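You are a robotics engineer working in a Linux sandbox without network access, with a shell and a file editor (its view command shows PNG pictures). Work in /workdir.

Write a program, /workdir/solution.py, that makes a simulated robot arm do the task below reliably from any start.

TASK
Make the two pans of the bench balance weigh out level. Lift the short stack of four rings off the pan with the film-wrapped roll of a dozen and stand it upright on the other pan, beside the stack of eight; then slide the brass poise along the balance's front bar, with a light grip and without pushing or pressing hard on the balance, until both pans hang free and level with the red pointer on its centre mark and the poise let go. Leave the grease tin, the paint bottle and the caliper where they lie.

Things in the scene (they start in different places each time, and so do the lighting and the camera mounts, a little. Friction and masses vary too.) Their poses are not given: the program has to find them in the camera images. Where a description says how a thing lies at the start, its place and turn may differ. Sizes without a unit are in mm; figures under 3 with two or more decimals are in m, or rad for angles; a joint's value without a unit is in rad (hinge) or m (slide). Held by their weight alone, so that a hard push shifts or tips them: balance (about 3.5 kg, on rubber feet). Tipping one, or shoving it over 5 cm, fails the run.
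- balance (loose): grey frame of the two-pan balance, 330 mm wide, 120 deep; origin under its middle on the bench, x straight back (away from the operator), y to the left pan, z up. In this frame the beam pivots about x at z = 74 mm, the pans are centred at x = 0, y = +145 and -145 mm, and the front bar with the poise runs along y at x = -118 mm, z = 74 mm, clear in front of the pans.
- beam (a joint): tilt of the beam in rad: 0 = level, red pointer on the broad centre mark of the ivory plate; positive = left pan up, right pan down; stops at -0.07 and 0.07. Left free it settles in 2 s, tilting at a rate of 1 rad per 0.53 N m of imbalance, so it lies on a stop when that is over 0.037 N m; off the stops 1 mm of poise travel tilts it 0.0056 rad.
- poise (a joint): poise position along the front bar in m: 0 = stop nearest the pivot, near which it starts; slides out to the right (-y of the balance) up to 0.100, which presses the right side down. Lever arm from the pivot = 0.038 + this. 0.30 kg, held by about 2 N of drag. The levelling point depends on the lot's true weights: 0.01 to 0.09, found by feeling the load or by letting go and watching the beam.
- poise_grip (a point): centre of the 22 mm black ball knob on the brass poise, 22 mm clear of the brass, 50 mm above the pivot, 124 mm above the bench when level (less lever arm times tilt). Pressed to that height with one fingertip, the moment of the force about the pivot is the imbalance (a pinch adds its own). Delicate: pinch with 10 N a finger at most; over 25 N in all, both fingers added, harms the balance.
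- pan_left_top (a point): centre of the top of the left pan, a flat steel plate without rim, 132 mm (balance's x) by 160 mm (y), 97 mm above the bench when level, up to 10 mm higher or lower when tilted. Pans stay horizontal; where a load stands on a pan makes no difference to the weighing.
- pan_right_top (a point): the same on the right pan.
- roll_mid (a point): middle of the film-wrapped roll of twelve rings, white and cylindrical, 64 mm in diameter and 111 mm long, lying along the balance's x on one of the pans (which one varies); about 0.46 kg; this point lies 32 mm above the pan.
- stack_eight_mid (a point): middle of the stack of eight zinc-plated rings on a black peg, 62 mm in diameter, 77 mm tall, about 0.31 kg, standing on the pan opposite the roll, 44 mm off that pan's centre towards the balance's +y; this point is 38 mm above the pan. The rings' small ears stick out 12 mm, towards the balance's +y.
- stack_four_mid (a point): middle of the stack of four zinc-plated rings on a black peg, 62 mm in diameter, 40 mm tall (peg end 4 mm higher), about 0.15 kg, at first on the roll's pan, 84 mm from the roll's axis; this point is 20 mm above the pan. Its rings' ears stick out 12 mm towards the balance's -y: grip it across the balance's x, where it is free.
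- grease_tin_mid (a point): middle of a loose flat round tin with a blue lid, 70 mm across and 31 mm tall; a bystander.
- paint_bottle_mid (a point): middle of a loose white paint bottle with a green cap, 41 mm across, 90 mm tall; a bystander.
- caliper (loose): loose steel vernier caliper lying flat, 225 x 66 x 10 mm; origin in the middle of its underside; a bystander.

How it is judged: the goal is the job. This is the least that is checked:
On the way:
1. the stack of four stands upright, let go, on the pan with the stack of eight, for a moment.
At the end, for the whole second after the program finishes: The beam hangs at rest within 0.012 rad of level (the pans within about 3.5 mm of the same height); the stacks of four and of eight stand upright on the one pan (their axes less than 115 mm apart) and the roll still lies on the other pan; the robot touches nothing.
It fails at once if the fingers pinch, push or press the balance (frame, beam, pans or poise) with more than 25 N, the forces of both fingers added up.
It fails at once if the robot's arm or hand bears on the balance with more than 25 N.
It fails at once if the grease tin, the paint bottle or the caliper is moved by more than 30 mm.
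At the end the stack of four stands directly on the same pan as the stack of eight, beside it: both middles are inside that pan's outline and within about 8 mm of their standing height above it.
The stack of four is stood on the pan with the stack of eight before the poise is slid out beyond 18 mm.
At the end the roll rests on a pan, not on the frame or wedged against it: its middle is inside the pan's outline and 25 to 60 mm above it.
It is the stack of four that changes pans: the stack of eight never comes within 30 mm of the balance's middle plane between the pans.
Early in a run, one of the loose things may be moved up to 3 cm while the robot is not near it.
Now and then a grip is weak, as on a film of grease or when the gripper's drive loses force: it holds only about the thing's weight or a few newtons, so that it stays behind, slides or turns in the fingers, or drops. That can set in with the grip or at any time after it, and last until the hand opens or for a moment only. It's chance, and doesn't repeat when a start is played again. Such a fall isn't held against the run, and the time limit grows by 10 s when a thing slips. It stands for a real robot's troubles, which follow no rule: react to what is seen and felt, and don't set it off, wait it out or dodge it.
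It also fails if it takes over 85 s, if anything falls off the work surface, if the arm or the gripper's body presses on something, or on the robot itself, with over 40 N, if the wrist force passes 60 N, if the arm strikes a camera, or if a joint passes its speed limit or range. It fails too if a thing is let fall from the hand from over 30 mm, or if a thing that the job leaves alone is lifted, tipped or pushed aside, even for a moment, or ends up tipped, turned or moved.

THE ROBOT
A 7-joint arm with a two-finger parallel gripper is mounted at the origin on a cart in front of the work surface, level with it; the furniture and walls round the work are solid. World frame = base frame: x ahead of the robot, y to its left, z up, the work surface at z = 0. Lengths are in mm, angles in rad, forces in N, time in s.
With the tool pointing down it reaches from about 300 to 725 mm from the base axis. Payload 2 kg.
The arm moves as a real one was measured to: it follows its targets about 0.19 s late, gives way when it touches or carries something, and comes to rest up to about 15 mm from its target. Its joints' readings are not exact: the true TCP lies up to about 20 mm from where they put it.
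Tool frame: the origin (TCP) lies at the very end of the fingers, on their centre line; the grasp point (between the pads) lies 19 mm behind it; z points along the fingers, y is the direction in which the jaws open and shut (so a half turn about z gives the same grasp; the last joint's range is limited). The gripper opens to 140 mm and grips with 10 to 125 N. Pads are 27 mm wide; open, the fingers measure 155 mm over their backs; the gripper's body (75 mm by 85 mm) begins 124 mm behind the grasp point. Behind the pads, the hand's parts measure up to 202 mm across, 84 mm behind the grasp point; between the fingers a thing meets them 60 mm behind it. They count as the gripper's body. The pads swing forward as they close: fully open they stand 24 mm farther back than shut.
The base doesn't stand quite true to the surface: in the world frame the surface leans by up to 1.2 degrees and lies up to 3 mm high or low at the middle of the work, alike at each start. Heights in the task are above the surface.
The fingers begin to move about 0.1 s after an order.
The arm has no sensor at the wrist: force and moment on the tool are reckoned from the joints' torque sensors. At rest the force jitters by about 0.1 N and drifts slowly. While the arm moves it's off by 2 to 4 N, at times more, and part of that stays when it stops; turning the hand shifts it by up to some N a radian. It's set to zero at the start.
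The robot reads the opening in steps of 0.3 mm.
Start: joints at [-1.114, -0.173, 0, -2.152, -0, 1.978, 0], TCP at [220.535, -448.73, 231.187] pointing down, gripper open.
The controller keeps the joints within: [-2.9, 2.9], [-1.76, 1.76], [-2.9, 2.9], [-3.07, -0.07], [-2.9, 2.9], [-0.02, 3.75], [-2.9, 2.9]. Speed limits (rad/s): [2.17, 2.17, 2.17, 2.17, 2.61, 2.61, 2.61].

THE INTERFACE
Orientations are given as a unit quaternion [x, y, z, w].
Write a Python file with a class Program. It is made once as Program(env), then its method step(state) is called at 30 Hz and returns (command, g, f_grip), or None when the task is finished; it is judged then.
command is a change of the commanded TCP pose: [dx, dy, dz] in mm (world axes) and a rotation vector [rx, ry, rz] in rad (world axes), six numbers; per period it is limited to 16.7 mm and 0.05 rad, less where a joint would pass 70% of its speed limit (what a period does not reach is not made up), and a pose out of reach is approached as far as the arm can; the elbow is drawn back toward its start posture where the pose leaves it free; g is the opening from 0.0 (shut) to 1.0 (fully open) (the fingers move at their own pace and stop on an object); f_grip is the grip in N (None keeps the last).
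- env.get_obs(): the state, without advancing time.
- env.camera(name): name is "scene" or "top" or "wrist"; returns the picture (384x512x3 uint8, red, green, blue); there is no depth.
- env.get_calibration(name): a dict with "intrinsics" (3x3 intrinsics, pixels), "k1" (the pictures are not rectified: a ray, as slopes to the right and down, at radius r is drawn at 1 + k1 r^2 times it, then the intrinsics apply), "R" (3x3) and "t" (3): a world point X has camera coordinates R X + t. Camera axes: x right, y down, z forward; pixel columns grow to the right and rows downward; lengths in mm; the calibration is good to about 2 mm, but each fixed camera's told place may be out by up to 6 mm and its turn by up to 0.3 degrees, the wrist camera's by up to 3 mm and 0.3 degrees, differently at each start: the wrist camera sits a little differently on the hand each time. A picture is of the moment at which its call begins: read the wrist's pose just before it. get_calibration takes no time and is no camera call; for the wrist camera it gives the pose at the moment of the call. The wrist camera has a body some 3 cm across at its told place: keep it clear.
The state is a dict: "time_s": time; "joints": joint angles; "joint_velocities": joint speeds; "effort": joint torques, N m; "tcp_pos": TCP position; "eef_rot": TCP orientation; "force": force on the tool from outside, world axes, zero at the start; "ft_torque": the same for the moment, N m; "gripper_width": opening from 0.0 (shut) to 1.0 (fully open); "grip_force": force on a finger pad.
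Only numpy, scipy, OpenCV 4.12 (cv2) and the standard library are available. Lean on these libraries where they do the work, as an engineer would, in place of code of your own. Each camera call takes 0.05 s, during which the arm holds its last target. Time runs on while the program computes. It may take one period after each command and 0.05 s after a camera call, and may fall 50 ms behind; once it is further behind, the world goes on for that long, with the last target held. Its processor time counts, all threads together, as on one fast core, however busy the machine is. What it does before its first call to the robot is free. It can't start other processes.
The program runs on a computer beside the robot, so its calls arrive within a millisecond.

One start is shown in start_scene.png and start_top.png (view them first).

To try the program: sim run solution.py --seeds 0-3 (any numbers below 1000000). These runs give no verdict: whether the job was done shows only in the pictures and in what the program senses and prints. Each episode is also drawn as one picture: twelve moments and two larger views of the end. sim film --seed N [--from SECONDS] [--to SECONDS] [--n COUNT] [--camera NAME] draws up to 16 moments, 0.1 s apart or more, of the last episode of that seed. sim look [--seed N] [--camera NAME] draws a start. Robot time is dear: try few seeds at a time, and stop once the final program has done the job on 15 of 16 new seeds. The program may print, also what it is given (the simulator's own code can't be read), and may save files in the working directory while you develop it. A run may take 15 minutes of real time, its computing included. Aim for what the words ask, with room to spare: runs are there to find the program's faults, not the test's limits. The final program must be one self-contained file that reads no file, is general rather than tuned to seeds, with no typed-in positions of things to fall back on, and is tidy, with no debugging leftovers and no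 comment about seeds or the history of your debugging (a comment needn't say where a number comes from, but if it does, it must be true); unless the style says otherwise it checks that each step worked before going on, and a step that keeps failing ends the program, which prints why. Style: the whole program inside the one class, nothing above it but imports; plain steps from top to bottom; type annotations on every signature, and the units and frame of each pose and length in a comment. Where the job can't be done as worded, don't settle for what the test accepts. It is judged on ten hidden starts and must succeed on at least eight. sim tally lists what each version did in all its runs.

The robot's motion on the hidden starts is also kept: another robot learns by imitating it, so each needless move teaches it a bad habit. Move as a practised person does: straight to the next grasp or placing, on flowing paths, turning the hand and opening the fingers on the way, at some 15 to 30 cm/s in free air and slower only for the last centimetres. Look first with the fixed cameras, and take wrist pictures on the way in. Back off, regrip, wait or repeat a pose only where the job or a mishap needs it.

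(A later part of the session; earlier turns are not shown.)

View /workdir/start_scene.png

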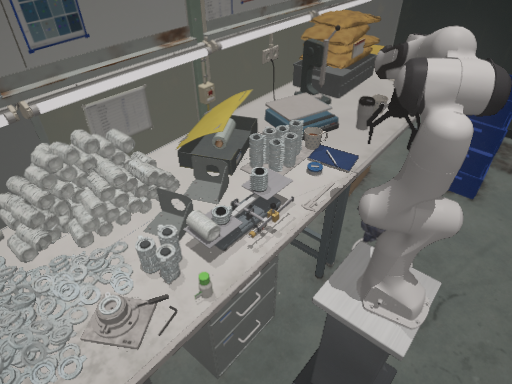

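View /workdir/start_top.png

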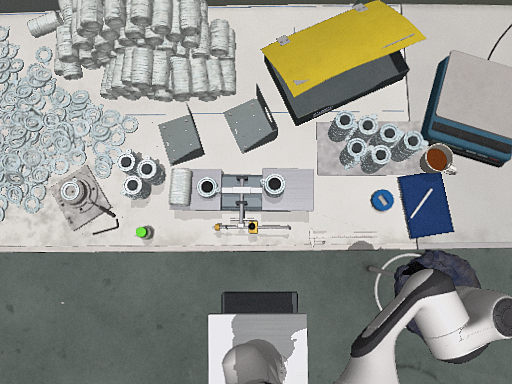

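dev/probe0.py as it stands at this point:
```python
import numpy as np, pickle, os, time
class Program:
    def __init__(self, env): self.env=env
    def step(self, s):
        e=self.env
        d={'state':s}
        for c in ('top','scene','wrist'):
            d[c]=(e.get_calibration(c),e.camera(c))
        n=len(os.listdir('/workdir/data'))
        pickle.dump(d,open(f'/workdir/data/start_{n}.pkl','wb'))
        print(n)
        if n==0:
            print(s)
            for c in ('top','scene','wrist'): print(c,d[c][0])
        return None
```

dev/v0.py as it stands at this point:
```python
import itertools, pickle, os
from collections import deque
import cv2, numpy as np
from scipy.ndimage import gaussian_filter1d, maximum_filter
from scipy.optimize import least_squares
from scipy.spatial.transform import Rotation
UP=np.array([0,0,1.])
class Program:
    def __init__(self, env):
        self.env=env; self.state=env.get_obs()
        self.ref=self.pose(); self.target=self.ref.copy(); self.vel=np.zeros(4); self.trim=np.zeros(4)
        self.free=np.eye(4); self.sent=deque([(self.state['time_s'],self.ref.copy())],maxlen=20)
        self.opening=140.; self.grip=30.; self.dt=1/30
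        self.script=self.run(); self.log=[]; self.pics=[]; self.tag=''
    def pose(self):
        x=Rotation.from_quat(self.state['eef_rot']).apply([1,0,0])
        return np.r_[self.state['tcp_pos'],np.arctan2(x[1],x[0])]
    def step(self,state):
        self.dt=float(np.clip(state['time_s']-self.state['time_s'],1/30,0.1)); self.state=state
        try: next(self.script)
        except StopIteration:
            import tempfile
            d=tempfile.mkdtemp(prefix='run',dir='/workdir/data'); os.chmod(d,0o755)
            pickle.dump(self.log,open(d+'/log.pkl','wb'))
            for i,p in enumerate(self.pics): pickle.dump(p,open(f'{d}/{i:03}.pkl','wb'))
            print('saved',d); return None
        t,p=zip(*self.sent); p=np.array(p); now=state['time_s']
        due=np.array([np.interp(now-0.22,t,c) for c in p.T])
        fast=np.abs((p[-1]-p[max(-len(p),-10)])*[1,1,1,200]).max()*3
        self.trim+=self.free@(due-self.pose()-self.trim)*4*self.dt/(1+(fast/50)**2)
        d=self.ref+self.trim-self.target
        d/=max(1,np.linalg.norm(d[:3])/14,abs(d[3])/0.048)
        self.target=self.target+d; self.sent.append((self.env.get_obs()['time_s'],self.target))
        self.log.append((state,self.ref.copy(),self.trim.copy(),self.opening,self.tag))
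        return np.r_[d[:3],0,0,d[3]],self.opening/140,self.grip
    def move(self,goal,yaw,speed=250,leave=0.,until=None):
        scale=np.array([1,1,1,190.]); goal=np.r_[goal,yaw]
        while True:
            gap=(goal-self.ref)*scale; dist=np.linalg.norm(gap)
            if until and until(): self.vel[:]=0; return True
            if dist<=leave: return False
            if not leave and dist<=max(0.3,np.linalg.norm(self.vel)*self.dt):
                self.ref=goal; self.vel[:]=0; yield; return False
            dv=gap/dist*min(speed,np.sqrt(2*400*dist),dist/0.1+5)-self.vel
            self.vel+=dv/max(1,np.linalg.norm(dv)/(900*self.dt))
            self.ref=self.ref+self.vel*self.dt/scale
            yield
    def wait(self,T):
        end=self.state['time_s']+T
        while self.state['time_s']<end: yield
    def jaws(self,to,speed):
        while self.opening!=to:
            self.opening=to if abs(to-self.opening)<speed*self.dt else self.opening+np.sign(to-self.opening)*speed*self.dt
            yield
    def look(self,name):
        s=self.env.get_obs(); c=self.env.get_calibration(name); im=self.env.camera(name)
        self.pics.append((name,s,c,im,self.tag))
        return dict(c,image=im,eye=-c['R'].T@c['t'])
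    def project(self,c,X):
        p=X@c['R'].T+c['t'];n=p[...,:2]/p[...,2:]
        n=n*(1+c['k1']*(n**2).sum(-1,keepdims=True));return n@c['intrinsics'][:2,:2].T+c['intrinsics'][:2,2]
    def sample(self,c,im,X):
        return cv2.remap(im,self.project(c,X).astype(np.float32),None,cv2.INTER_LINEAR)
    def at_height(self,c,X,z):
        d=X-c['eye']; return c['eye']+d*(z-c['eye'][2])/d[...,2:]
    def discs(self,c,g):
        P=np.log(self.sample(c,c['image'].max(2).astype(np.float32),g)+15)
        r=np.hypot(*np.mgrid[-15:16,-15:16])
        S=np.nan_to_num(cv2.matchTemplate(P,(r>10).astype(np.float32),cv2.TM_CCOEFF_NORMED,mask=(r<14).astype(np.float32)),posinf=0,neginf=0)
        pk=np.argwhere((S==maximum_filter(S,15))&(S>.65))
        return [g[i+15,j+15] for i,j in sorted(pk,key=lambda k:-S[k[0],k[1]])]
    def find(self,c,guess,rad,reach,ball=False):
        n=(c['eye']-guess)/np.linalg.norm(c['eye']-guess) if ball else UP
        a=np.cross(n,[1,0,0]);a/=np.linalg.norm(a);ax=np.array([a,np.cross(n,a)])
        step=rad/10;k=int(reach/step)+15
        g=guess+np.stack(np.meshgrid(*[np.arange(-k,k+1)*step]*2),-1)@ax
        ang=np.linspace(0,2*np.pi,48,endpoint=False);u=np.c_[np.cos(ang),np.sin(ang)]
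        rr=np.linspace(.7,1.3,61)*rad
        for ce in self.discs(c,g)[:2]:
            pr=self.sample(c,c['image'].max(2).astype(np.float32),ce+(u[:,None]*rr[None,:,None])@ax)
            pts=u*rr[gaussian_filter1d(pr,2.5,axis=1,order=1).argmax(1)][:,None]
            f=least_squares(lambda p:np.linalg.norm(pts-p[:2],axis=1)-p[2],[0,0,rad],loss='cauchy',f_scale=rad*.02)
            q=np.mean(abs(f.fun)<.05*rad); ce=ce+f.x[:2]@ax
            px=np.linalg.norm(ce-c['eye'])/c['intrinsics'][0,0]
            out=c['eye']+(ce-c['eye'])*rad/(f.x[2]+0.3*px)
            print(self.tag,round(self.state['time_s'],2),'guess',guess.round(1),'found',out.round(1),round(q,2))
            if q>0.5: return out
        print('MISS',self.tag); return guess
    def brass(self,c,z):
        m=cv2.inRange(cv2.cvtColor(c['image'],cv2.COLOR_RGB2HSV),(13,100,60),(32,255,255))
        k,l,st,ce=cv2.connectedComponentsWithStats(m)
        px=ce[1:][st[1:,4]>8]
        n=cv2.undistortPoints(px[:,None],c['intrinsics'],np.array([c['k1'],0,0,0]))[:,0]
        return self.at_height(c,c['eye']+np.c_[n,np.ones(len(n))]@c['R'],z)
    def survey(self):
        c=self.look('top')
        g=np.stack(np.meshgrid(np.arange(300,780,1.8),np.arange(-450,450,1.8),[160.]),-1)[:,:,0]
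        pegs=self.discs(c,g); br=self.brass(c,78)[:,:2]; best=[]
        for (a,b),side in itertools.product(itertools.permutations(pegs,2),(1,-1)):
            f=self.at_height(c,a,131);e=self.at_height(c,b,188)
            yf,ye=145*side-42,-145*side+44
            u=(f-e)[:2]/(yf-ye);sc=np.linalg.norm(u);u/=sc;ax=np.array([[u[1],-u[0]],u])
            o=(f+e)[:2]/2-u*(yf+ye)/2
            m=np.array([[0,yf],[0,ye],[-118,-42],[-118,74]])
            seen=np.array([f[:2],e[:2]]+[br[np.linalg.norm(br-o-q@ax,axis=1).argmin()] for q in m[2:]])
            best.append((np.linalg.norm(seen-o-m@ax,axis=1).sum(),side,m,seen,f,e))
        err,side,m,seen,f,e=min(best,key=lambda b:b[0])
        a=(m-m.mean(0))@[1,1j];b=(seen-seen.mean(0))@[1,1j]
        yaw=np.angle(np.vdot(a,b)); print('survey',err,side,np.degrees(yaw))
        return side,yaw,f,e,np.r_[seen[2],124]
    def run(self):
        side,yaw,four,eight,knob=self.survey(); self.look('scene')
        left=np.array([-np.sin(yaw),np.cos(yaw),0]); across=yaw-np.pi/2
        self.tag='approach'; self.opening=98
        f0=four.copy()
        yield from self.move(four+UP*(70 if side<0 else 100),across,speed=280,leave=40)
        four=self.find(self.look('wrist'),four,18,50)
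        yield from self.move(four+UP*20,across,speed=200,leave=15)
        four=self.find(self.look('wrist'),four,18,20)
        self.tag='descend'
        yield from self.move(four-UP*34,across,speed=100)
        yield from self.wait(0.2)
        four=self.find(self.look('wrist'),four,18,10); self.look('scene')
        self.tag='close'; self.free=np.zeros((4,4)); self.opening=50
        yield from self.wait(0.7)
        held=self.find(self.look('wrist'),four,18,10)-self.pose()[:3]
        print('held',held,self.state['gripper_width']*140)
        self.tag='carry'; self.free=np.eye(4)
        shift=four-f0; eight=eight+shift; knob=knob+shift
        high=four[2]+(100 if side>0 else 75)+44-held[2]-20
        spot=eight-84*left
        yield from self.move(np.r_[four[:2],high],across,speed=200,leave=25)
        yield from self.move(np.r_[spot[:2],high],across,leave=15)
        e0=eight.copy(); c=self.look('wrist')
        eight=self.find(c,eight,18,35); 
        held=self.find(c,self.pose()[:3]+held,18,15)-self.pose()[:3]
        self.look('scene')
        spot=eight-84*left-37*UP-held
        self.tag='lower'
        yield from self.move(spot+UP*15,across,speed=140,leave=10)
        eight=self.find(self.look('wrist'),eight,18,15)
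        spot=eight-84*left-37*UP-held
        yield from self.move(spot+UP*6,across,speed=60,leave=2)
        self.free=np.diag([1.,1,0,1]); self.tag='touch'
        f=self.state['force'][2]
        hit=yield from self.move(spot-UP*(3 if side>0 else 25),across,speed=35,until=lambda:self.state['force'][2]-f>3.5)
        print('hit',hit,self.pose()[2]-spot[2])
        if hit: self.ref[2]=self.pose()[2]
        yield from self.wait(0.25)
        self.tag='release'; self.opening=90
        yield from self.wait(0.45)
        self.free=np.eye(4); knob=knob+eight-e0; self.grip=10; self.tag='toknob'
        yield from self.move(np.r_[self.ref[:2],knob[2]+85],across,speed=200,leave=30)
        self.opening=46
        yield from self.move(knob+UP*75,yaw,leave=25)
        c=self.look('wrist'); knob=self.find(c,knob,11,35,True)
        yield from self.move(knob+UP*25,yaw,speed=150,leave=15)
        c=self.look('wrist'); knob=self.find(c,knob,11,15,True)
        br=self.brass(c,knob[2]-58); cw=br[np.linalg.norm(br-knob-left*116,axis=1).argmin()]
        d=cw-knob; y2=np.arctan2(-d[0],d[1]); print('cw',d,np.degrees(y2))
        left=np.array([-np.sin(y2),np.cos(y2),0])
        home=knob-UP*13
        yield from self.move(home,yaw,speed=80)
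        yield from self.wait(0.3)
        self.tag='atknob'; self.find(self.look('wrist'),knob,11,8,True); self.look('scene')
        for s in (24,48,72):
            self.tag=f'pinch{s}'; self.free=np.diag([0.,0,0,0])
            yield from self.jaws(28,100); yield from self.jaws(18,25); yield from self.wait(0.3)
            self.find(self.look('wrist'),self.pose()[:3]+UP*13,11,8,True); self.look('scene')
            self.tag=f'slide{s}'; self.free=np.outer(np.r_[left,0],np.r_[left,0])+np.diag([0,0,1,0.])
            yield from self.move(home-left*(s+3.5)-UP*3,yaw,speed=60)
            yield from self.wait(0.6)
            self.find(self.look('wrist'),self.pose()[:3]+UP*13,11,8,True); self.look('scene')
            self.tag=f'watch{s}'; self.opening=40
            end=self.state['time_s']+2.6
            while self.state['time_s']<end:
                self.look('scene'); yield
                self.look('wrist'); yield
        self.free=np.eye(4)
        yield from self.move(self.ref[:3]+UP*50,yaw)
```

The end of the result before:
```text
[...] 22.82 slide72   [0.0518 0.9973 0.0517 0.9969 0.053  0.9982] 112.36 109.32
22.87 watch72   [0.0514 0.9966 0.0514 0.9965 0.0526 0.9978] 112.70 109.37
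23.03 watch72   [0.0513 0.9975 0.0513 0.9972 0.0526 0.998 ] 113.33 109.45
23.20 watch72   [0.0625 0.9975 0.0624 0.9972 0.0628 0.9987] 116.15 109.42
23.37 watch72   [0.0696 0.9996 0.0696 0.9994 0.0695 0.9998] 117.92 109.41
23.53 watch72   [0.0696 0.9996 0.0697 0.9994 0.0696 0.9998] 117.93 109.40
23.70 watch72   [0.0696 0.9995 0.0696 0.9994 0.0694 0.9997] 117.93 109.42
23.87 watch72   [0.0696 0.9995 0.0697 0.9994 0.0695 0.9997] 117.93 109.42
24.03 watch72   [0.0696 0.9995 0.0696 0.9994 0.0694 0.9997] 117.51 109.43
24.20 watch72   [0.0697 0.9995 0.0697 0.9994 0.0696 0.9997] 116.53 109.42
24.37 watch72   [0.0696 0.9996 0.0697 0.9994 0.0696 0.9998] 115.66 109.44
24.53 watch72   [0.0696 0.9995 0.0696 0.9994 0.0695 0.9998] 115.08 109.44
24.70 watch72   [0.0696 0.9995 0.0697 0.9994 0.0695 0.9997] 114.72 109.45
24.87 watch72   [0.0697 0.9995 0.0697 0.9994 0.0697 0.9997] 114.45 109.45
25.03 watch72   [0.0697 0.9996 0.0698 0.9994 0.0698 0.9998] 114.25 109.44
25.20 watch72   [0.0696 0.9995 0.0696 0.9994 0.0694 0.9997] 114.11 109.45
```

```bash
cd /workdir; sim film --seed 9 --from 3 --to 25 --n 4 --camera scene; for s in $(seq 4 27); do sim look --seed $s --camera top; done >/tmp/l; python3 -c "
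import cv2,numpy as np
f=[l.split()[-1] for l in open('/tmp/l')]
im=[cv2.putText(cv2.imread(x)[120:260,120:376].copy(),str(i+4),(5,135),0,.6,(0,0,255),2) for i,x in enumerate(f)]
cv2.imwrite('m.png',np.vstack([np.hstack(im[i:i+6]) for i in range(0,24,6)]))"
```

View /workdir/m.png

View /workdir/pics/film_15_9.png

```text
picture: /workdir/pics/part_1_9.png
```

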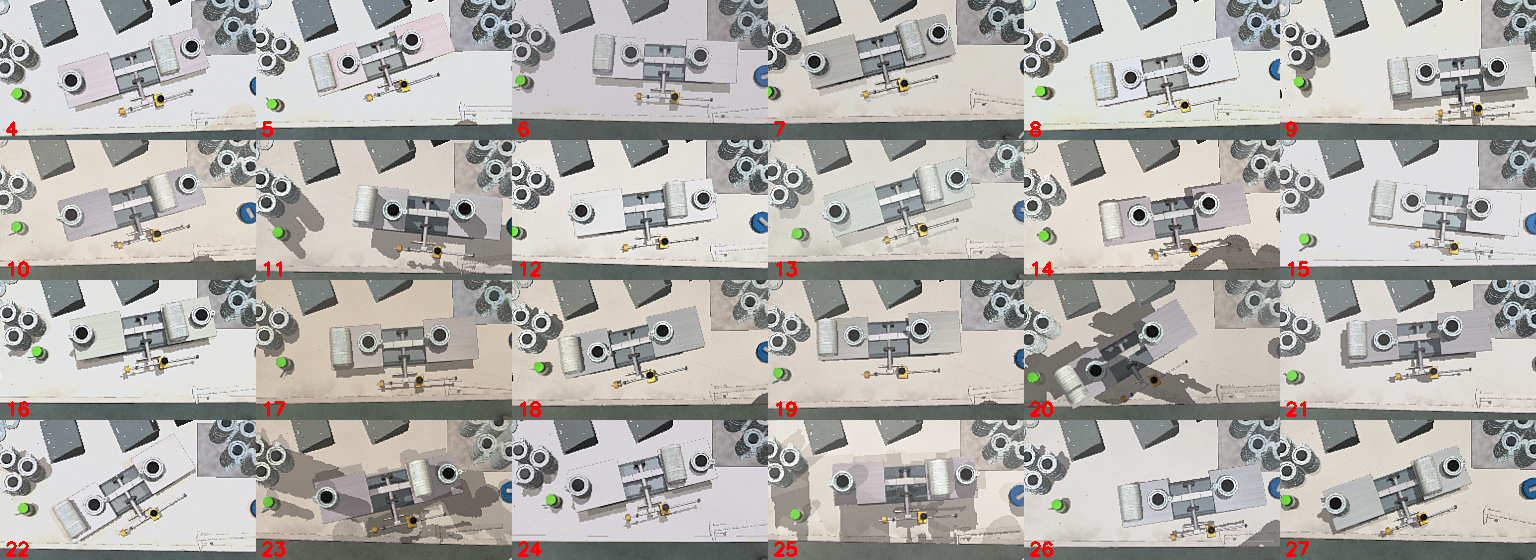

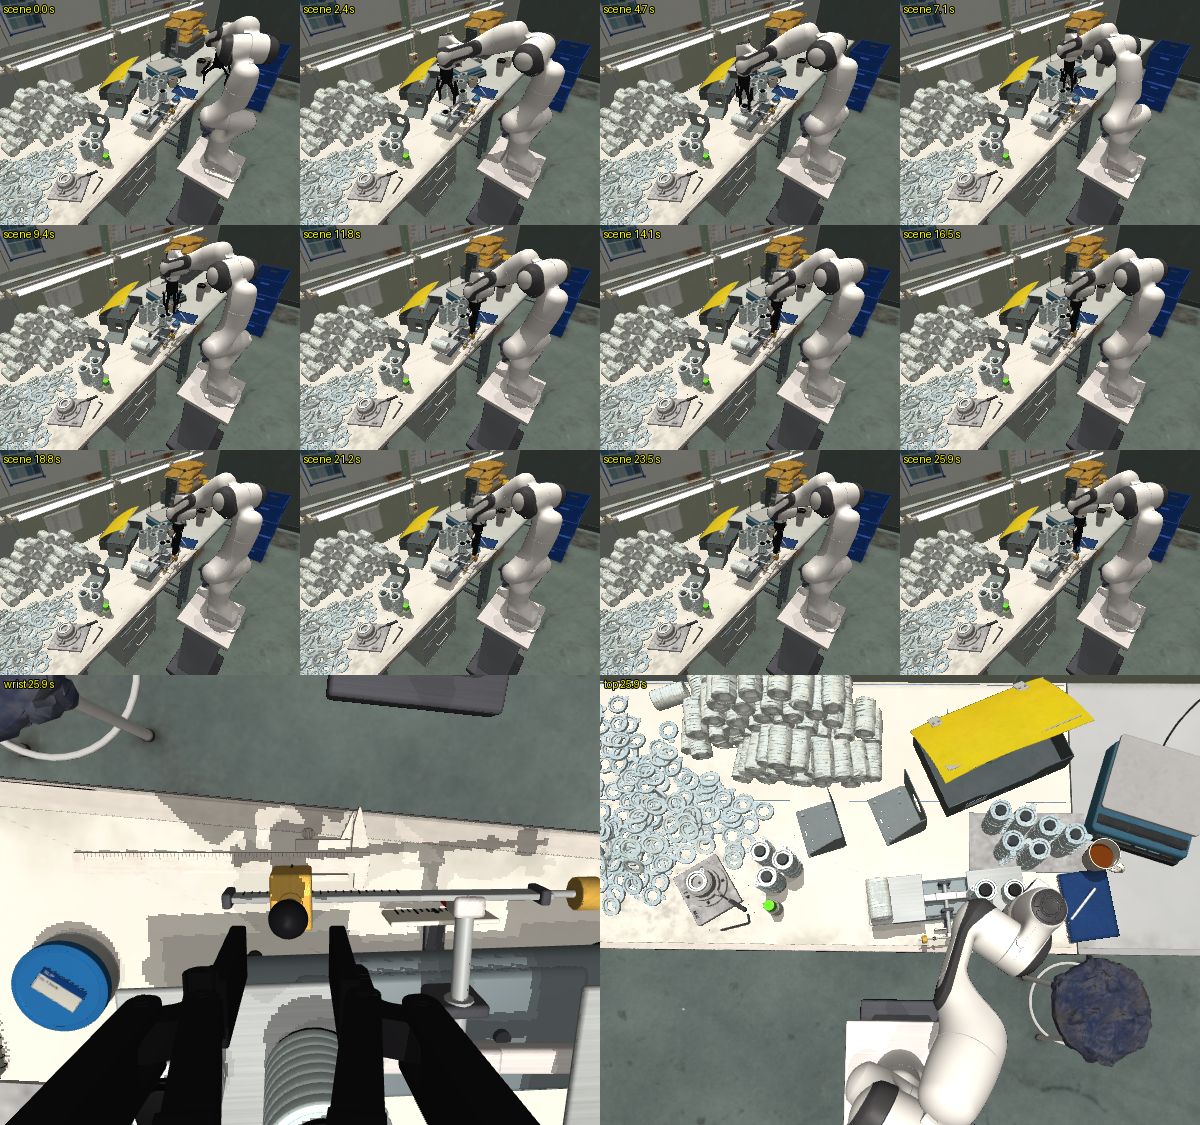

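```bash
cd /workdir; cat > dev/t2.py <<'E'
import sys;sys.argv=sys.argv[:1];exec(open('dev/tilt.py').read())
from scipy.optimize import minimize
np.set_printoptions(precision=2)
for d in ('r1','r2'):
    P=load(d); p.look=lambda n:view(P[0])
    side,yaw,four,eight,knob=p.survey(); left=np.array([-np.sin(yaw),np.cos(yaw),0])
    S=[q for q in P if q[0]=='scene']; ref=view(S[1]); c=view([q for q in S if q[4]=='watch24'][-1])
    g=np.stack(np.meshgrid(*[np.arange(-100,100,1.8)]*2,[0]),-1)[:,:,0]
    cand=p.discs(ref,eight+g); print([x-eight for x in cand]); e=cand[0]
    g=np.stack(np.meshgrid(*[np.arange(-30,31,2.)]*2,[0]),-1).reshape(-1,3);X=e+g[np.linalg.norm(g,axis=1)<27]
    px=p.project(ref,X)
    im=[gaussian_filter(v['image'].astype(np.float32).mean(2),.7) for v in (ref,c)]
    f=lambda i,s:map_coordinates(im[i],(px+s)[:,::-1].T,order=3,prefilter=False)
    r=minimize(lambda s:-np.corrcoef(f(0,0),f(1,s))[0,1],[0,4.],method='Nelder-Mead')
    print('seen',r.x,'z',p.project(ref,e-20.3*UP)-p.project(ref,e),'y per mm',p.project(ref,e+left)-p.project(ref,e))
E
python3 dev/t2.py; mkdir -p looks; for s in $(seq 100 179); do f=$(sim look --seed $s --camera top | awk '{print $2}'); mv $f looks/top_$s.png; done; for s in 20 22 23 25; do f=$(sim look --seed $s --camera top | awk '{print $2}'); mv $f looks/top_$s.png; done; ls looks | wc -l
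```

```text
survey 10.67082108112829 -1 12.593693304892696
[array([-1. ,  4.4,  0. ])]
seen [0.47 4.5 ] z [0.45 4.65] y per mm [-0.16  0.17]
survey 8.946564488131386 -1 -3.0139656013079374
[array([-19.,  17.,   0.])]
seen [0.56 4.44] z [0.57 4.63] y per mm [-0.23  0.15]
84
```

```bash
cd /workdir; cat > solution.py <<'E'
import itertools
from collections import deque
from typing import Any, Callable, Generator, Optional

import cv2
import numpy as np
from scipy.ndimage import gaussian_filter, gaussian_filter1d, map_coordinates, maximum_filter
from scipy.optimize import least_squares, minimize_scalar
from scipy.spatial.transform import Rotation


class Program:
    """Moves the stack of four to the other pan, then levels the balance with its poise.

    The top camera finds the balance, the wrist camera guides the hand, and the scene camera
    reads the beam's tilt from the rise and fall of the stack of eight.

    Units are mm, rad, N and s. Points are in the world frame unless a comment says otherwise.
    A pose is [x, y, z, yaw] of the TCP in the world frame, the tool pointing down. A stack's
    point is the centre of the end of its black peg. Steps are generators: one yield, one period.
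    """

    UP = np.array([0.0, 0.0, 1.0])  # world frame

    # The balance: mm, in its own frame.
    PAN_Y = 145.0  # centre of the left pan
    PAN_HALF = np.array([66.0, 80.0])  # half a pan's size along x and y
    PAN_Z = 97.0  # top of a level pan
    PAN_LEVER = 140.0  # rise of a pan per rad, as the scene camera sees it from stop to stop
    FOUR_Y, EIGHT_Y = -42.0, 44.0  # the stacks at the start, from their pans' centres
    FOUR_HEIGHT, EIGHT_HEIGHT = 44.0, 77.0  # peg ends above the pan
    STACK_SPACING = 82.0  # the four is stood this far from the eight, along -y
    PEG_RADIUS, KNOB_RADIUS = 18.0, 11.0
    KNOB_START = np.array([-118.0, -42.0, 124.0])
    KNOB_RISE = 50.0  # knob above the pivot
    COUNTERWEIGHT = np.array([-118.0, 74.0, 74.0])  # brass nut on the front bar's left end
    POISE_START, POISE_TRAVEL = 2.0, 100.0  # along the bar, from the inner stop
    LEVEL_RANGE = (10.0, 90.0)  # where the levelling point can lie, likewise
    STOP = 0.07  # rad, tilt of the beam on a stop
    TILT_PER_MM = 0.0056  # rad for each mm of poise travel
    LEVEL = 0.004  # rad, tilt taken as level

    # The hand: mm. Openings are the gap between the pads.
    FULL_OPENING = 140.0
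    STACK_OPEN, STACK_SHUT = 104.0, 50.0
    KNOB_OPEN, KNOB_SHUT = 44.0, 20.0
    STACK_DEPTH, KNOB_DEPTH = 34.0, 15.0  # TCP below the peg's end and the knob's centre
    LIFT = 120.0  # rise from a pan that clears the roll and the stack of eight
    STACK_GRIP, KNOB_GRIP = 35.0, 10.0  # N

    # Motion.
    PERIOD, LAG = 1 / 30, 0.22  # s
    ACCELERATION = 900.0  # mm/s^2
    POSE_TO_MM = np.array([1.0, 1.0, 1.0, 190.0])  # weighs a rad of yaw against mm of travel

    def __init__(self, env: Any) -> None:
        self.env = env
        self.state = env.get_obs()
        self.goal = self.pose()  # pose the hand is heading for
        self.path = self.pose()  # pose on the smooth path to it
        self.target = self.pose()  # pose last commanded
        self.velocity = np.zeros(4)  # of the path, mm/s
        self.speed = 0.0  # mm/s
        self.trim = np.zeros(4)  # pose offset that makes up for the arm's resting error
        self.in_contact = False
        self.sent = deque([(self.state["time_s"], self.target)], maxlen=15)
        self.opening, self.grip = self.FULL_OPENING, self.STACK_GRIP
        self.gauge: Optional[tuple[np.ndarray, np.ndarray]] = None
        self.script = self.job()

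    def step(self, state: dict) -> Optional[tuple[np.ndarray, float, float]]:
        elapsed = float(np.clip(state["time_s"] - self.state["time_s"], self.PERIOD, 0.1))
        self.state = state
        try:
            next(self.script)
        except StopIteration:
            return None
        except RuntimeError as reason:
            print(f"Stopped: {reason}")
            return None
        return self.command(elapsed), self.opening / self.FULL_OPENING, self.grip

    # ------------------------------------------------------------------ the job

    def job(self) -> Generator:
        self.survey()
        yield from self.move_stack()
        yield from self.reach_for_knob()
        tilt = yield from self.level_beam()
        yield from self.move(self.path[:3] + 60 * self.UP, speed=150, within=1)
        yield from self.settle(within=8)
        print(f"Done: the beam hangs free at {tilt:+.4f} rad.")

    def survey(self) -> None:
        """Finds the balance in the top picture: two pegs with the brass parts in front of them."""
        view = self.look("top")
        reachable = np.stack(np.meshgrid(np.arange(300, 780, 1.8), np.arange(-450, 450, 1.8), 160.0), -1)
        pegs = self.dark_discs(view, reachable[:, :, 0])
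        brass = self.brass_parts(view, self.COUNTERWEIGHT[2])[:, :2] @ [1, 1j]
        if len(pegs) < 2 or len(brass) < 2:
            raise RuntimeError("the top camera does not show the balance")

        fits = []  # places on the bench are complex numbers here, x + iy in mm
        for (a, b), side in itertools.product(itertools.permutations(pegs, 2), (1, -1)):
            sink = self.PAN_LEVER * self.STOP  # mm, the roll's pan starts on its lower stop
            four = self.at_height(view, a, self.PAN_Z - sink + self.FOUR_HEIGHT)
            eight = self.at_height(view, b, self.PAN_Z + sink + self.EIGHT_HEIGHT)
            model = np.array([[0, side * self.PAN_Y + self.FOUR_Y], [0, -side * self.PAN_Y + self.EIGHT_Y],
                              self.KNOB_START[:2], self.COUNTERWEIGHT[:2]]) @ [1, 1j]  # balance frame
            stacks = np.array([four[:2], eight[:2]]) @ [1, 1j]
            turn = np.exp(1j * np.angle((stacks[0] - stacks[1]) / (model[0] - model[1])))
            expected = stacks.mean() + turn * (model - model[:2].mean())
            seen = np.r_[stacks, [brass[np.abs(brass - place).argmin()] for place in expected[2:]]]
            yaw = np.angle(np.vdot(model - model.mean(), seen - seen.mean()))
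            misfit = np.abs(seen - seen.mean() - np.exp(1j * yaw) * (model - model.mean())).max()  # mm
            fits.append((misfit, side, yaw, four, eight, seen[2]))
        misfit, self.roll_side, self.yaw, self.four, self.eight, poise = min(fits, key=lambda fit: fit[0])
        if misfit > 25:
            raise RuntimeError("nothing in the top picture has the balance's layout")
        self.knob = np.array([poise.real, poise.imag, self.KNOB_START[2]])
        self.eight_from_top = self.eight

    def move_stack(self) -> Generator:
        """Stands the four beside the eight, going back for it if it slips."""
        yield from self.reach_for_four()
        for _ in range(4):
            held = yield from self.grip_four()
            if held is not None and (yield from self.lift_four(held)) and (yield from self.carry_four(held)):
                yield from self.lower_four(held)
            yield from self.let_go_of_four()
            yield from self.find_four_again()
            if self.four_is_placed():
                return
            print("The stack of four is not in its place; gripping it again.")
        raise RuntimeError("the stack of four keeps slipping")

    def reach_for_four(self) -> Generator:
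        """Flies in above the four and shifts the whole survey to where the wrist camera sees it."""
        self.opening = self.STACK_OPEN
        yield from self.move(self.four + 95 * self.UP, self.yaw - np.pi / 2, speed=290, within=45)
        four = yield from self.sight(self.four, "the stack of four")
        shift = four - self.four
        self.four, self.eight, self.knob = four, self.eight + shift, self.knob + shift

    def grip_four(self) -> Generator:
        """Comes down round the four and grips it. Returns its offset from the TCP, or None."""
        self.opening, self.in_contact = self.STACK_OPEN, False
        yield from self.move(self.four + 15 * self.UP, speed=200, within=12)
        self.four = yield from self.sight(self.four, "the stack of four")
        yield from self.move(self.four - self.STACK_DEPTH * self.UP, speed=110, within=6)
        self.four = yield from self.sight(self.four, "the stack of four")
        yield from self.move(self.four - self.STACK_DEPTH * self.UP, speed=110, within=1)
        yield from self.settle(within=5)
        self.opening, self.in_contact = self.STACK_SHUT, True
        yield from self.wait(1.0, until=lambda: self.state["grip_force"] > 0.7 * self.STACK_GRIP)
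        if not self.holds_four():
            return None
        self.four = yield from self.sight(self.four, "the stack of four")
        return self.four - self.state["tcp_pos"]

    def lift_four(self, held: np.ndarray) -> Generator:
        """Lifts the four, or puts it back if it slides in the fingers. Returns whether it came up."""
        grasp = self.path[:3].copy()
        self.carry_height = max(grasp[2] + self.LIFT, self.eight[2] + 35)  # of the TCP
        self.in_contact = False
        yield from self.move(np.r_[grasp[:2], self.carry_height], speed=220, within=30, until=self.lost_four)
        if self.lost_four():
            return False
        expected = self.state["tcp_pos"] + held
        four = self.find(self.look("wrist"), expected, self.PEG_RADIUS, reach=20)
        if four is not None and np.linalg.norm(four - expected) < 6:
            return True
        yield from self.move(grasp + 2 * self.UP, speed=120, within=1)
        yield from self.settle(within=4)
        return False

    def carry_four(self, held: np.ndarray) -> Generator:
        """Carries the four to above its place. Returns whether it is still in the hand."""
        above = np.r_[self.place_for_four()[:2] - held[:2], self.carry_height]
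        yield from self.move(above, speed=270, within=6, until=self.lost_four)
        self.four = np.r_[self.state["tcp_pos"][:2], self.four[2]]  # where it would fall
        if self.lost_four():
            return False
        eight = yield from self.sight(self.eight, "the stack of eight")
        self.eight, self.knob = eight, self.knob + np.r_[(eight - self.eight)[:2], 0]
        return True

    def lower_four(self, held: np.ndarray) -> Generator:
        """Lowers the four until the pan takes it, and zeroes the tilt gauge on the left stop."""
        onto_right_pan = self.roll_side > 0
        if onto_right_pan:
            self.zero_gauge()  # the roll alone outweighs the eight
        yield from self.move(self.place_for_four() - held + 20 * self.UP, speed=170, within=15,
                             until=self.lost_four)
        self.eight = yield from self.sight(self.eight, "the stack of eight")
        self.four = self.place_for_four()
        yield from self.move(self.four - held + 12 * self.UP, speed=90, within=3, until=self.lost_four)
        forces = deque([self.state["force"][2]], maxlen=10)  # N

        def landed() -> bool:
            """The right pan gives way softly; the left one sinks onto its stop and pushes back."""
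            forces.append(self.state["force"][2])
            if onto_right_pan:
                return self.read_tilt() > 0.008 - self.STOP or forces[-1] - min(forces) > 7
            return forces[-1] - min(forces) > 3.5

        self.in_contact = True
        arrived = yield from self.move(self.four - held - 45 * self.UP, speed=40, within=1,
                                       until=lambda: self.lost_four() or landed())
        if arrived:
            raise RuntimeError("the stack of four found no pan under it")
        self.halt()
        if not onto_right_pan:
            self.zero_gauge()

    def let_go_of_four(self) -> Generator:
        self.halt()
        self.opening = self.STACK_OPEN - 14
        yield from self.wait(0.8, until=lambda: self.gap() > self.opening - 8)
        self.in_contact = False

    def find_four_again(self) -> Generator:
        """Looks for the four where it was let go or lost, and failing that from higher up."""
        for rise in (None, 130, 210):  # mm, TCP above where the four should be
            if rise is not None:
                yield from self.move(np.r_[self.path[:2], self.four[2] + rise], speed=200, within=1)
                yield from self.wait(0.5)
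            view = self.look("wrist")
            four = self.find(view, self.four, self.PEG_RADIUS, reach=rise or 40, other_than=self.eight)
            if four is not None:
                self.four = four
                return
        raise RuntimeError("the stack of four is not standing anywhere on the balance")

    def reach_for_knob(self) -> Generator:
        """Leaves the stacks and brings the open fingers down either side of the knob."""
        if self.gauge is None:
            self.zero_gauge()
        clear = self.eight[2] + 25  # TCP height above both stacks
        yield from self.move(np.r_[self.path[:2], clear], speed=220, within=30)
        self.opening, self.grip = self.KNOB_OPEN, self.KNOB_GRIP
        yield from self.move(np.r_[self.knob[:2], clear], self.yaw, speed=270, within=30)
        self.knob = yield from self.sight(self.knob, "the knob", ball=True)
        yield from self.move(self.knob + 20 * self.UP, speed=170, within=12)
        self.knob = yield from self.sight(self.knob, "the knob", ball=True)
        self.aim_along_bar()
        yield from self.move(self.knob - self.KNOB_DEPTH * self.UP, speed=90, within=1)

    def aim_along_bar(self) -> None:
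        """Refines the balance's yaw from the line between the knob and the counterweight."""
        expected = self.knob + (self.COUNTERWEIGHT - self.KNOB_START) @ self.balance_axes()
        brass = self.brass_parts(self.look("wrist"), expected[2] - 8)  # the bar's left end is down
        misses = np.linalg.norm(brass - expected, axis=1)
        if len(brass) and misses.min() < 35:
            bar = brass[misses.argmin()] - self.knob
            self.yaw = np.arctan2(-bar[0], bar[1])

    def level_beam(self) -> Generator:
        """Slides the poise, lets go and watches the beam, until it hangs level. Returns the tilt."""
        low, high = self.LEVEL_RANGE
        window = self.STOP / self.TILT_PER_MM - 1  # mm off the levelling point that still swing free
        poise, tilt = self.POISE_START, self.read_tilt()
        for _ in range(9):
            if abs(tilt) < window * self.TILT_PER_MM:
                aim = poise - tilt / self.TILT_PER_MM
            elif tilt < 0:
                low = poise + window
                aim = max((low + high) / 2, low)
            else:
                high = poise - window
                aim = min((low + high) / 2, high)
            yield from self.pinch_knob()
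            poise += yield from self.slide_poise(np.clip(aim, 3, self.POISE_TRAVEL - 3) - poise)
            tilt = yield from self.watch_beam()
            if abs(tilt) < self.LEVEL:
                return tilt
        raise RuntimeError(f"the beam will not come level; it hangs at {tilt:+.3f} rad")

    def pinch_knob(self) -> Generator:
        """Centres the fingers on the knob and closes them gently, slowly for the last mm."""
        for _ in range(3):
            beside = self.state["tcp_pos"] + self.KNOB_DEPTH * self.UP
            self.knob = yield from self.sight(beside, "the knob", ball=True)
            self.head_for(np.r_[self.knob[:2], self.goal[2]], speed=60)
            self.opening = self.KNOB_SHUT + 10
            yield from self.settle(within=2.5)
            self.in_contact = True
            while self.opening > self.KNOB_SHUT:
                self.opening = max(self.opening - 1, self.KNOB_SHUT)
                yield
            yield from self.wait(0.2)
            if self.state["grip_force"] > 1 or self.gap() > self.KNOB_SHUT + 0.4:
                return
            self.opening, self.in_contact = self.KNOB_OPEN, False
            yield from self.wait(0.4)
        raise RuntimeError("the fingers keep missing the knob")

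    def slide_poise(self, travel: float) -> Generator:
        """Slides the pinched poise outwards by travel (mm) and lets go. Returns how far it went.

        The arm yields to the drag and the knob swings with the beam, so the progress is taken
        from the measured TCP and tilt rather than from the commanded path.
        """
        outwards, sign = -self.balance_axes()[1], np.sign(travel)
        start, rest_force = self.state["tcp_pos"], self.state["force"]
        start_tilt = self.read_tilt()
        beyond = self.path[:3] + (travel + 20 * sign) * outwards
        while True:
            yield
            swing = self.KNOB_RISE * (self.read_tilt() - start_tilt)
            gone = (self.state["tcp_pos"] - start) @ outwards - swing
            remaining = (travel - gone) * sign
            stuck = np.linalg.norm(self.state["force"] - rest_force) > 11
            if remaining < 0.6 or stuck or np.allclose(self.path[:3], beyond, atol=1):
                break
            self.head_for(beyond, speed=np.clip(1.6 * remaining, 6, 90))
        self.halt(keep_height=True)
        self.opening = self.KNOB_OPEN
        yield from self.wait(0.8, until=lambda: self.gap() > self.KNOB_OPEN - 8)
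        self.in_contact = False
        return gone

    def watch_beam(self) -> Generator:
        """Waits until the free beam has come to rest. Returns its tilt."""
        tilts = deque(maxlen=8)
        for _ in range(60):
            tilts.append(self.read_tilt())
            if len(tilts) == tilts.maxlen and np.ptp(tilts) < 0.0015:
                return float(np.mean(list(tilts)[-3:]))
            yield
        raise RuntimeError("the beam does not come to rest")

    # ------------------------------------------------------------------ checks and geometry

    def gap(self) -> float:
        """Measured opening, mm."""
        return self.state["gripper_width"] * self.FULL_OPENING

    def holds_four(self) -> bool:
        return self.STACK_SHUT + 4 < self.gap() < self.STACK_SHUT + 20

    def lost_four(self) -> bool:
        return self.gap() < self.STACK_SHUT + 4

    def balance_axes(self) -> np.ndarray:
        """Rows: the balance's x, y and z axes in the world frame."""
        return Rotation.from_euler("z", self.yaw).as_matrix().T

    def place_for_four(self) -> np.ndarray:
        """The four's point when it stands beside the eight."""
        offset = np.array([0, -self.STACK_SPACING, self.FOUR_HEIGHT - self.EIGHT_HEIGHT])  # balance frame
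        return self.eight + offset @ self.balance_axes()

    def four_is_placed(self) -> bool:
        """Whether the four stands at its place; the pan may have sunk since the eight was seen."""
        miss = self.balance_axes() @ (self.four - self.place_for_four())  # balance frame
        return abs(miss[0]) < 35 and abs(miss[1]) < 18 and -30 < miss[2] < 15

    # ------------------------------------------------------------------ motion

    def pose(self) -> np.ndarray:
        """The measured pose."""
        x_axis = Rotation.from_quat(self.state["eef_rot"]).apply([1, 0, 0])
        return np.r_[self.state["tcp_pos"], np.arctan2(x_axis[1], x_axis[0])]

    def head_for(self, point: np.ndarray, yaw: Optional[float] = None, *, speed: float) -> None:
        self.goal = np.r_[point, self.goal[3] if yaw is None else yaw]
        self.speed = speed

    def move(self, point: np.ndarray, yaw: Optional[float] = None, *, speed: float, within: float,
             until: Callable[[], bool] = lambda: False) -> Generator:
        """Heads for a point at speed (mm/s) and hands over, still moving, within some mm of it.

        Returns whether the path got there before until() came true.
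        """
        self.head_for(point, yaw, speed=speed)
        while np.linalg.norm((self.goal - self.path) * self.POSE_TO_MM) > within:
            if until():
                return False
            yield
        return True

    def halt(self, keep_height: bool = False) -> None:
        """Ends the path where the hand is, which takes the load off whatever it touches."""
        here = self.state["tcp_pos"]
        self.path = np.r_[here[:2], self.path[2] if keep_height else here[2], self.path[3]]
        self.goal, self.velocity = self.path.copy(), np.zeros(4)

    def wait(self, seconds: float, until: Callable[[], bool] = lambda: False) -> Generator:
        end = self.state["time_s"] + seconds
        while self.state["time_s"] < end and not until():
            yield

    def settle(self, within: float) -> Generator:
        """Gives the lagging arm time to come within some mm of the goal."""
        yield from self.wait(1.0, until=lambda: np.linalg.norm(self.goal[:3] - self.state["tcp_pos"]) < within)

    def command(self, elapsed: float) -> np.ndarray:
        """Advances the path by the elapsed time and returns the change of the commanded pose."""
        to_go = (self.goal - self.path) * self.POSE_TO_MM
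        distance = np.linalg.norm(to_go) + 1e-9
        speed = min(self.speed, np.sqrt(self.ACCELERATION * distance), distance / 0.1)
        change = to_go * speed / distance - self.velocity
        self.velocity = self.velocity + change / max(1, np.linalg.norm(change) / (self.ACCELERATION * elapsed))
        self.path = self.path + self.velocity * elapsed / self.POSE_TO_MM

        # In free air, learn the arm's resting error along the axes on which it is nearly still.
        if not self.in_contact:
            times, targets = map(np.array, zip(*self.sent))
            due = np.array([np.interp(self.state["time_s"] - self.LAG, times, axis) for axis in targets.T])
            pace = np.abs(self.target - due) * self.POSE_TO_MM / self.LAG  # mm/s
            stillness = 1 / (1 + (pace / 50) ** 2 + (pace.max() / 150) ** 2)
            self.trim = self.trim + (due - self.pose() - self.trim) * 4 * elapsed * stillness

        delta = self.path + self.trim - self.target
        delta /= max(1, np.linalg.norm(delta[:3]) / 14, abs(delta[3]) / 0.048)
        self.target = self.target + delta
        self.sent.append((self.env.get_obs()["time_s"], self.target))
        return np.r_[delta[:3], 0, 0, delta[3]]

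    # ------------------------------------------------------------------ vision

    def look(self, camera: str) -> dict:
        """A view: the camera's calibration, its place (eye) and a picture."""
        view = dict(self.env.get_calibration(camera))
        view["eye"] = -view["R"].T @ view["t"]
        view["image"] = self.env.camera(camera)
        view["brightness"] = view["image"].max(axis=2).astype(np.float32)
        return view

    def project(self, view: dict, points: np.ndarray) -> np.ndarray:
        """Pixels (column, row) of points."""
        in_camera = points @ view["R"].T + view["t"]
        slopes = in_camera[..., :2] / in_camera[..., 2:]
        slopes = slopes * (1 + view["k1"] * (slopes ** 2).sum(axis=-1, keepdims=True))
        return slopes @ view["intrinsics"][:2, :2].T + view["intrinsics"][:2, 2]

    def brightness_at(self, view: dict, grid: np.ndarray) -> np.ndarray:
        pixels = self.project(view, grid).astype(np.float32)
        return cv2.remap(view["brightness"], pixels, None, cv2.INTER_LINEAR)

    def at_height(self, view: dict, points: np.ndarray, height: float) -> np.ndarray:
        """Points moved along their lines of sight to a height."""
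        rays = points - view["eye"]
        return view["eye"] + rays * (height - view["eye"][2]) / rays[..., 2:]

    def brass_parts(self, view: dict, height: float) -> np.ndarray:
        """Centres of the brass-coloured patches, taken to lie at a height."""
        mask = cv2.inRange(cv2.cvtColor(view["image"], cv2.COLOR_RGB2HSV), (13, 100, 45), (32, 255, 255))
        _, _, stats, centres = cv2.connectedComponentsWithStats(mask)
        pixels = centres[1:][stats[1:, cv2.CC_STAT_AREA] > 8]
        if len(pixels) == 0:
            return np.empty((0, 3))
        slopes = cv2.undistortPoints(pixels[:, None], view["intrinsics"], np.array([view["k1"], 0, 0, 0]))
        rays = cv2.convertPointsToHomogeneous(slopes)[:, 0] @ view["R"]
        return self.at_height(view, view["eye"] + rays, height)

    def dark_discs(self, view: dict, grid: np.ndarray) -> list[np.ndarray]:
        """The points of a flat grid that are centres of dark discs ten cells in radius."""
        radius = np.hypot(*np.mgrid[-15:16, -15:16])
        score = cv2.matchTemplate(np.log(self.brightness_at(view, grid) + 15), np.float32(radius > 10),
                                  cv2.TM_CCOEFF_NORMED, mask=np.float32(radius < 14))
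        score = np.nan_to_num(score, posinf=0, neginf=0)
        return list(grid[15:-15, 15:-15][(score == maximum_filter(score, 15)) & (score > 0.65)])

    def discs_near(self, view: dict, guess: np.ndarray, radius: float, reach: float,
                   axes: np.ndarray) -> list[np.ndarray]:
        """Dark discs in the plane of two axes, within reach (mm) of a guess, the nearest first."""
        cells = int(10 * reach / radius) + 15
        ticks = np.arange(-cells, cells + 1) * radius / 10
        discs = self.dark_discs(view, guess + np.stack(np.meshgrid(ticks, ticks), -1) @ axes)
        return sorted(discs, key=lambda disc: np.linalg.norm(disc - guess))

    def find(self, view: dict, guess: np.ndarray, radius: float, reach: float, ball: bool = False,
             other_than: Optional[np.ndarray] = None) -> Optional[np.ndarray]:
        """Centre of the black peg end or ball nearest a guess; its apparent size gives the range."""
        axes = np.eye(3)[:2]
        if ball:
            axes = np.linalg.svd([guess - view["eye"]])[2][1:]  # square to the line of sight
        angles = np.linspace(0, 2 * np.pi, 48, endpoint=False)
        spokes = np.c_[np.cos(angles), np.sin(angles)]
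        radii = np.linspace(0.7, 1.3, 61) * radius
        for disc in self.discs_near(view, guess, radius, reach, axes)[:4]:
            profiles = self.brightness_at(view, disc + (spokes[:, None] * radii[:, None]) @ axes)
            rim = spokes * radii[gaussian_filter1d(profiles, 2.5, order=1).argmax(axis=1), None]
            circle = least_squares(lambda c: np.linalg.norm(rim - c[:2], axis=1) - c[2], [0, 0, radius],
                                   loss="cauchy", f_scale=0.02 * radius, max_nfev=20)
            if np.mean(np.abs(circle.fun) < 0.05 * radius) < 0.65:
                continue
            ray = disc + circle.x[:2] @ axes - view["eye"]
            blur = 0.3 * np.linalg.norm(ray) / view["intrinsics"][0, 0]  # mm by which a dark disc shrinks
            centre = view["eye"] + ray * radius / (circle.x[2] + blur)
            if other_than is None or np.linalg.norm((centre - other_than)[:2]) > 40:
                return centre
        return None

    def sight(self, guess: np.ndarray, name: str, ball: bool = False) -> Generator:
        """Takes wrist pictures, the hand moving on, until one shows the thing. Returns its point."""
        for _ in range(15):
            point = self.find(self.look("wrist"), guess, self.KNOB_RADIUS if ball else self.PEG_RADIUS,
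                              reach=55, ball=ball)
            if point is not None:
                return point
            yield
        raise RuntimeError(f"the wrist camera does not show {name}")

    def pan_patch(self, view: dict, points: np.ndarray) -> Callable[[float], np.ndarray]:
        """Log brightness, as a function of the tilt, of points that ride on the eight's pan."""
        image = gaussian_filter(np.log(view["image"].mean(axis=2, dtype=np.float32) + 20), 0.7)
        rise = -self.roll_side * self.PAN_LEVER * self.UP  # mm per rad

        def at_tilt(tilt: float) -> np.ndarray:
            pixels = self.project(view, points + rise * (tilt + self.STOP))
            return map_coordinates(image, pixels[:, ::-1].T, order=3, prefilter=False)

        return at_tilt

    def zero_gauge(self) -> None:
        """Records how the top of the eight looks to the scene camera with the left pan on its stop."""
        view = self.look("scene")
        height = self.PAN_Z + self.EIGHT_HEIGHT + self.roll_side * self.PAN_LEVER * self.STOP
        guess = np.r_[self.eight_from_top[:2], height]
        pegs = self.discs_near(view, guess, self.PEG_RADIUS, 60, np.eye(3)[:2])
        if not pegs:
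            raise RuntimeError("the scene camera does not show the stack of eight")
        grid = np.stack(np.meshgrid(np.arange(-26, 27, 2), np.arange(-26, 27, 2), 0), -1).reshape(-1, 3)
        points = pegs[0] + grid[np.linalg.norm(grid, axis=1) < 27]
        self.gauge = points, self.pan_patch(view, points)(-self.STOP)

    def read_tilt(self) -> float:
        """The beam's tilt (rad, positive with the left pan up) from a scene picture."""
        points, on_stop = self.gauge
        at_tilt = self.pan_patch(self.look("scene"), points)
        best = minimize_scalar(lambda tilt: -np.corrcoef(on_stop, at_tilt(tilt))[0, 1], method="bounded",
                               bounds=(-1.3 * self.STOP, 1.3 * self.STOP), options={"xatol": 1e-4})
        if -best.fun < 0.8:
            raise RuntimeError("the scene camera has lost sight of the stack of eight")
        return float(best.x)
E
cat > dev/wrap.py <<'E'
import pickle, os, tempfile, sys
import numpy as np
_ns={}; exec(open('/workdir/solution.py').read(),_ns)
np.set_printoptions(precision=1,suppress=True)
class Logged(_ns['Program']):
    def __init__(self,env):
        self.log=[];self.pics=[];super().__init__(env)
    def tag(self):
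        g=self.script;n=[]
        f=sys._getframe()
        if g.gi_running:
            while f: n.insert(0,f.f_code.co_name);f=f.f_back
            n=n[n.index('job'):]
        else:
            while g is not None and g.gi_code: n.append(g.gi_code.co_name);g=g.gi_yieldfrom
        n=[x for x in n[1:] if x not in('move_stack','level_beam','tag','say')]
        return n[0] if n else 'job'
    def say(self,*a): print(f"{self.state['time_s']:.2f} {self.tag()}",*a)
    def look(self,c):
        s=self.env.get_obs();v=super().look(c)
        self.pics.append((c,s,{k:v[k] for k in('intrinsics','k1','R','t')},v['image'],self.tag()));return v
    def find(self,view,guess,*a,**k):
        r=super().find(view,guess,*a,**k);self.say('find',r,None if r is None else r-guess);return r
    def slide_poise(self,t):
        g=yield from super().slide_poise(t);self.say(f'slide {t:.2f} gone {g:.2f}');return g
    def watch_beam(self):
        t=yield from super().watch_beam();self.say(f'   tilt {t:.4f} = {t/.0056:.2f} mm');return t
    def pinch_knob(self):
        yield from super().pinch_knob();self.say(f"grip {self.state['grip_force']:.1f} gap {self.gap():.1f}")
    def step(self,s):
        r=super().step(s)
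        self.log.append((s,self.path.copy(),self.trim.copy(),self.opening,self.tag()))
        if r is None:
            self.env.get_obs()
            for c in ('top','wrist'):
                self.pics.append((c,s,self.env.get_calibration(c),self.env.camera(c),'end'))
            d=tempfile.mkdtemp(prefix='run',dir='/workdir/data'); os.chmod(d,0o755)
            pickle.dump(self.log,open(d+'/log.pkl','wb'))
            for i,p in enumerate(self.pics): pickle.dump(p,open(f'{d}/{i:03}.pkl','wb'))
            print('saved',os.path.basename(d),'side',self.roll_side,'yaw',round(np.degrees(self.yaw),1))
        return r
Program=Logged
E
cat > dev/surv.py <<'E'
import sys,glob,pickle,cv2,numpy as np
sys.path.insert(0,'.');import solution
src=open('solution.py').read().replace("        if misfit > 25:","        self.m=sorted(f[0] for f in fits)[:2]\n        if misfit > 25:");ns={};exec(src,ns)
d=pickle.load(open('data/start_0.pkl','rb'))
class E:
    def get_obs(s):return d['state']
    def get_calibration(s,c):return d['top'][0]
    def camera(s,c):return s.im
out=[]
for f in sorted(glob.glob('looks/top*')):
    e=E();e.im=cv2.imread(f)[...,::-1].copy();p=ns['Program'](e)
    try:p.survey();out.append((p.m[0],p.m[1],np.degrees(p.yaw),p.roll_side,*p.knob[:2],*p.four[:2],int(f[10:-4])))
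    except RuntimeError as x:print(f,x)
o=np.array(out);np.set_printoptions(precision=1,suppress=True);print(o.min(0),o.max(0));print(o[np.argsort(-o[:,0])[:6]])
E
python3 dev/surv.py
```

```text
[   1.6   21.4  -11.8   -1.   376.8 -176.6  448.6 -306.2   20. ] [ 11.3  93.3  33.3   1.  502.6  56.7 634.6 231.5 179. ]
[[  11.3   73.1    4.1   -1.   434.2  -75.5  546.2 -203.1  113. ]
 [  10.    62.6    1.6   -1.   473.1  -15.5  592.3 -147.9  179. ]
 [   9.2   63.5    4.3   -1.   473.  -115.3  590.4 -245.5  176. ]
 [   8.6   80.3   10.7   -1.   439.6  -37.6  573.8 -149.7  138. ]
 [   8.6   71.    11.6   -1.   419.8  -87.4  555.4 -201.3  136. ]
 [   8.4   60.1   24.5   -1.   418.6   56.7  584.9  -13.4  158. ]]
```

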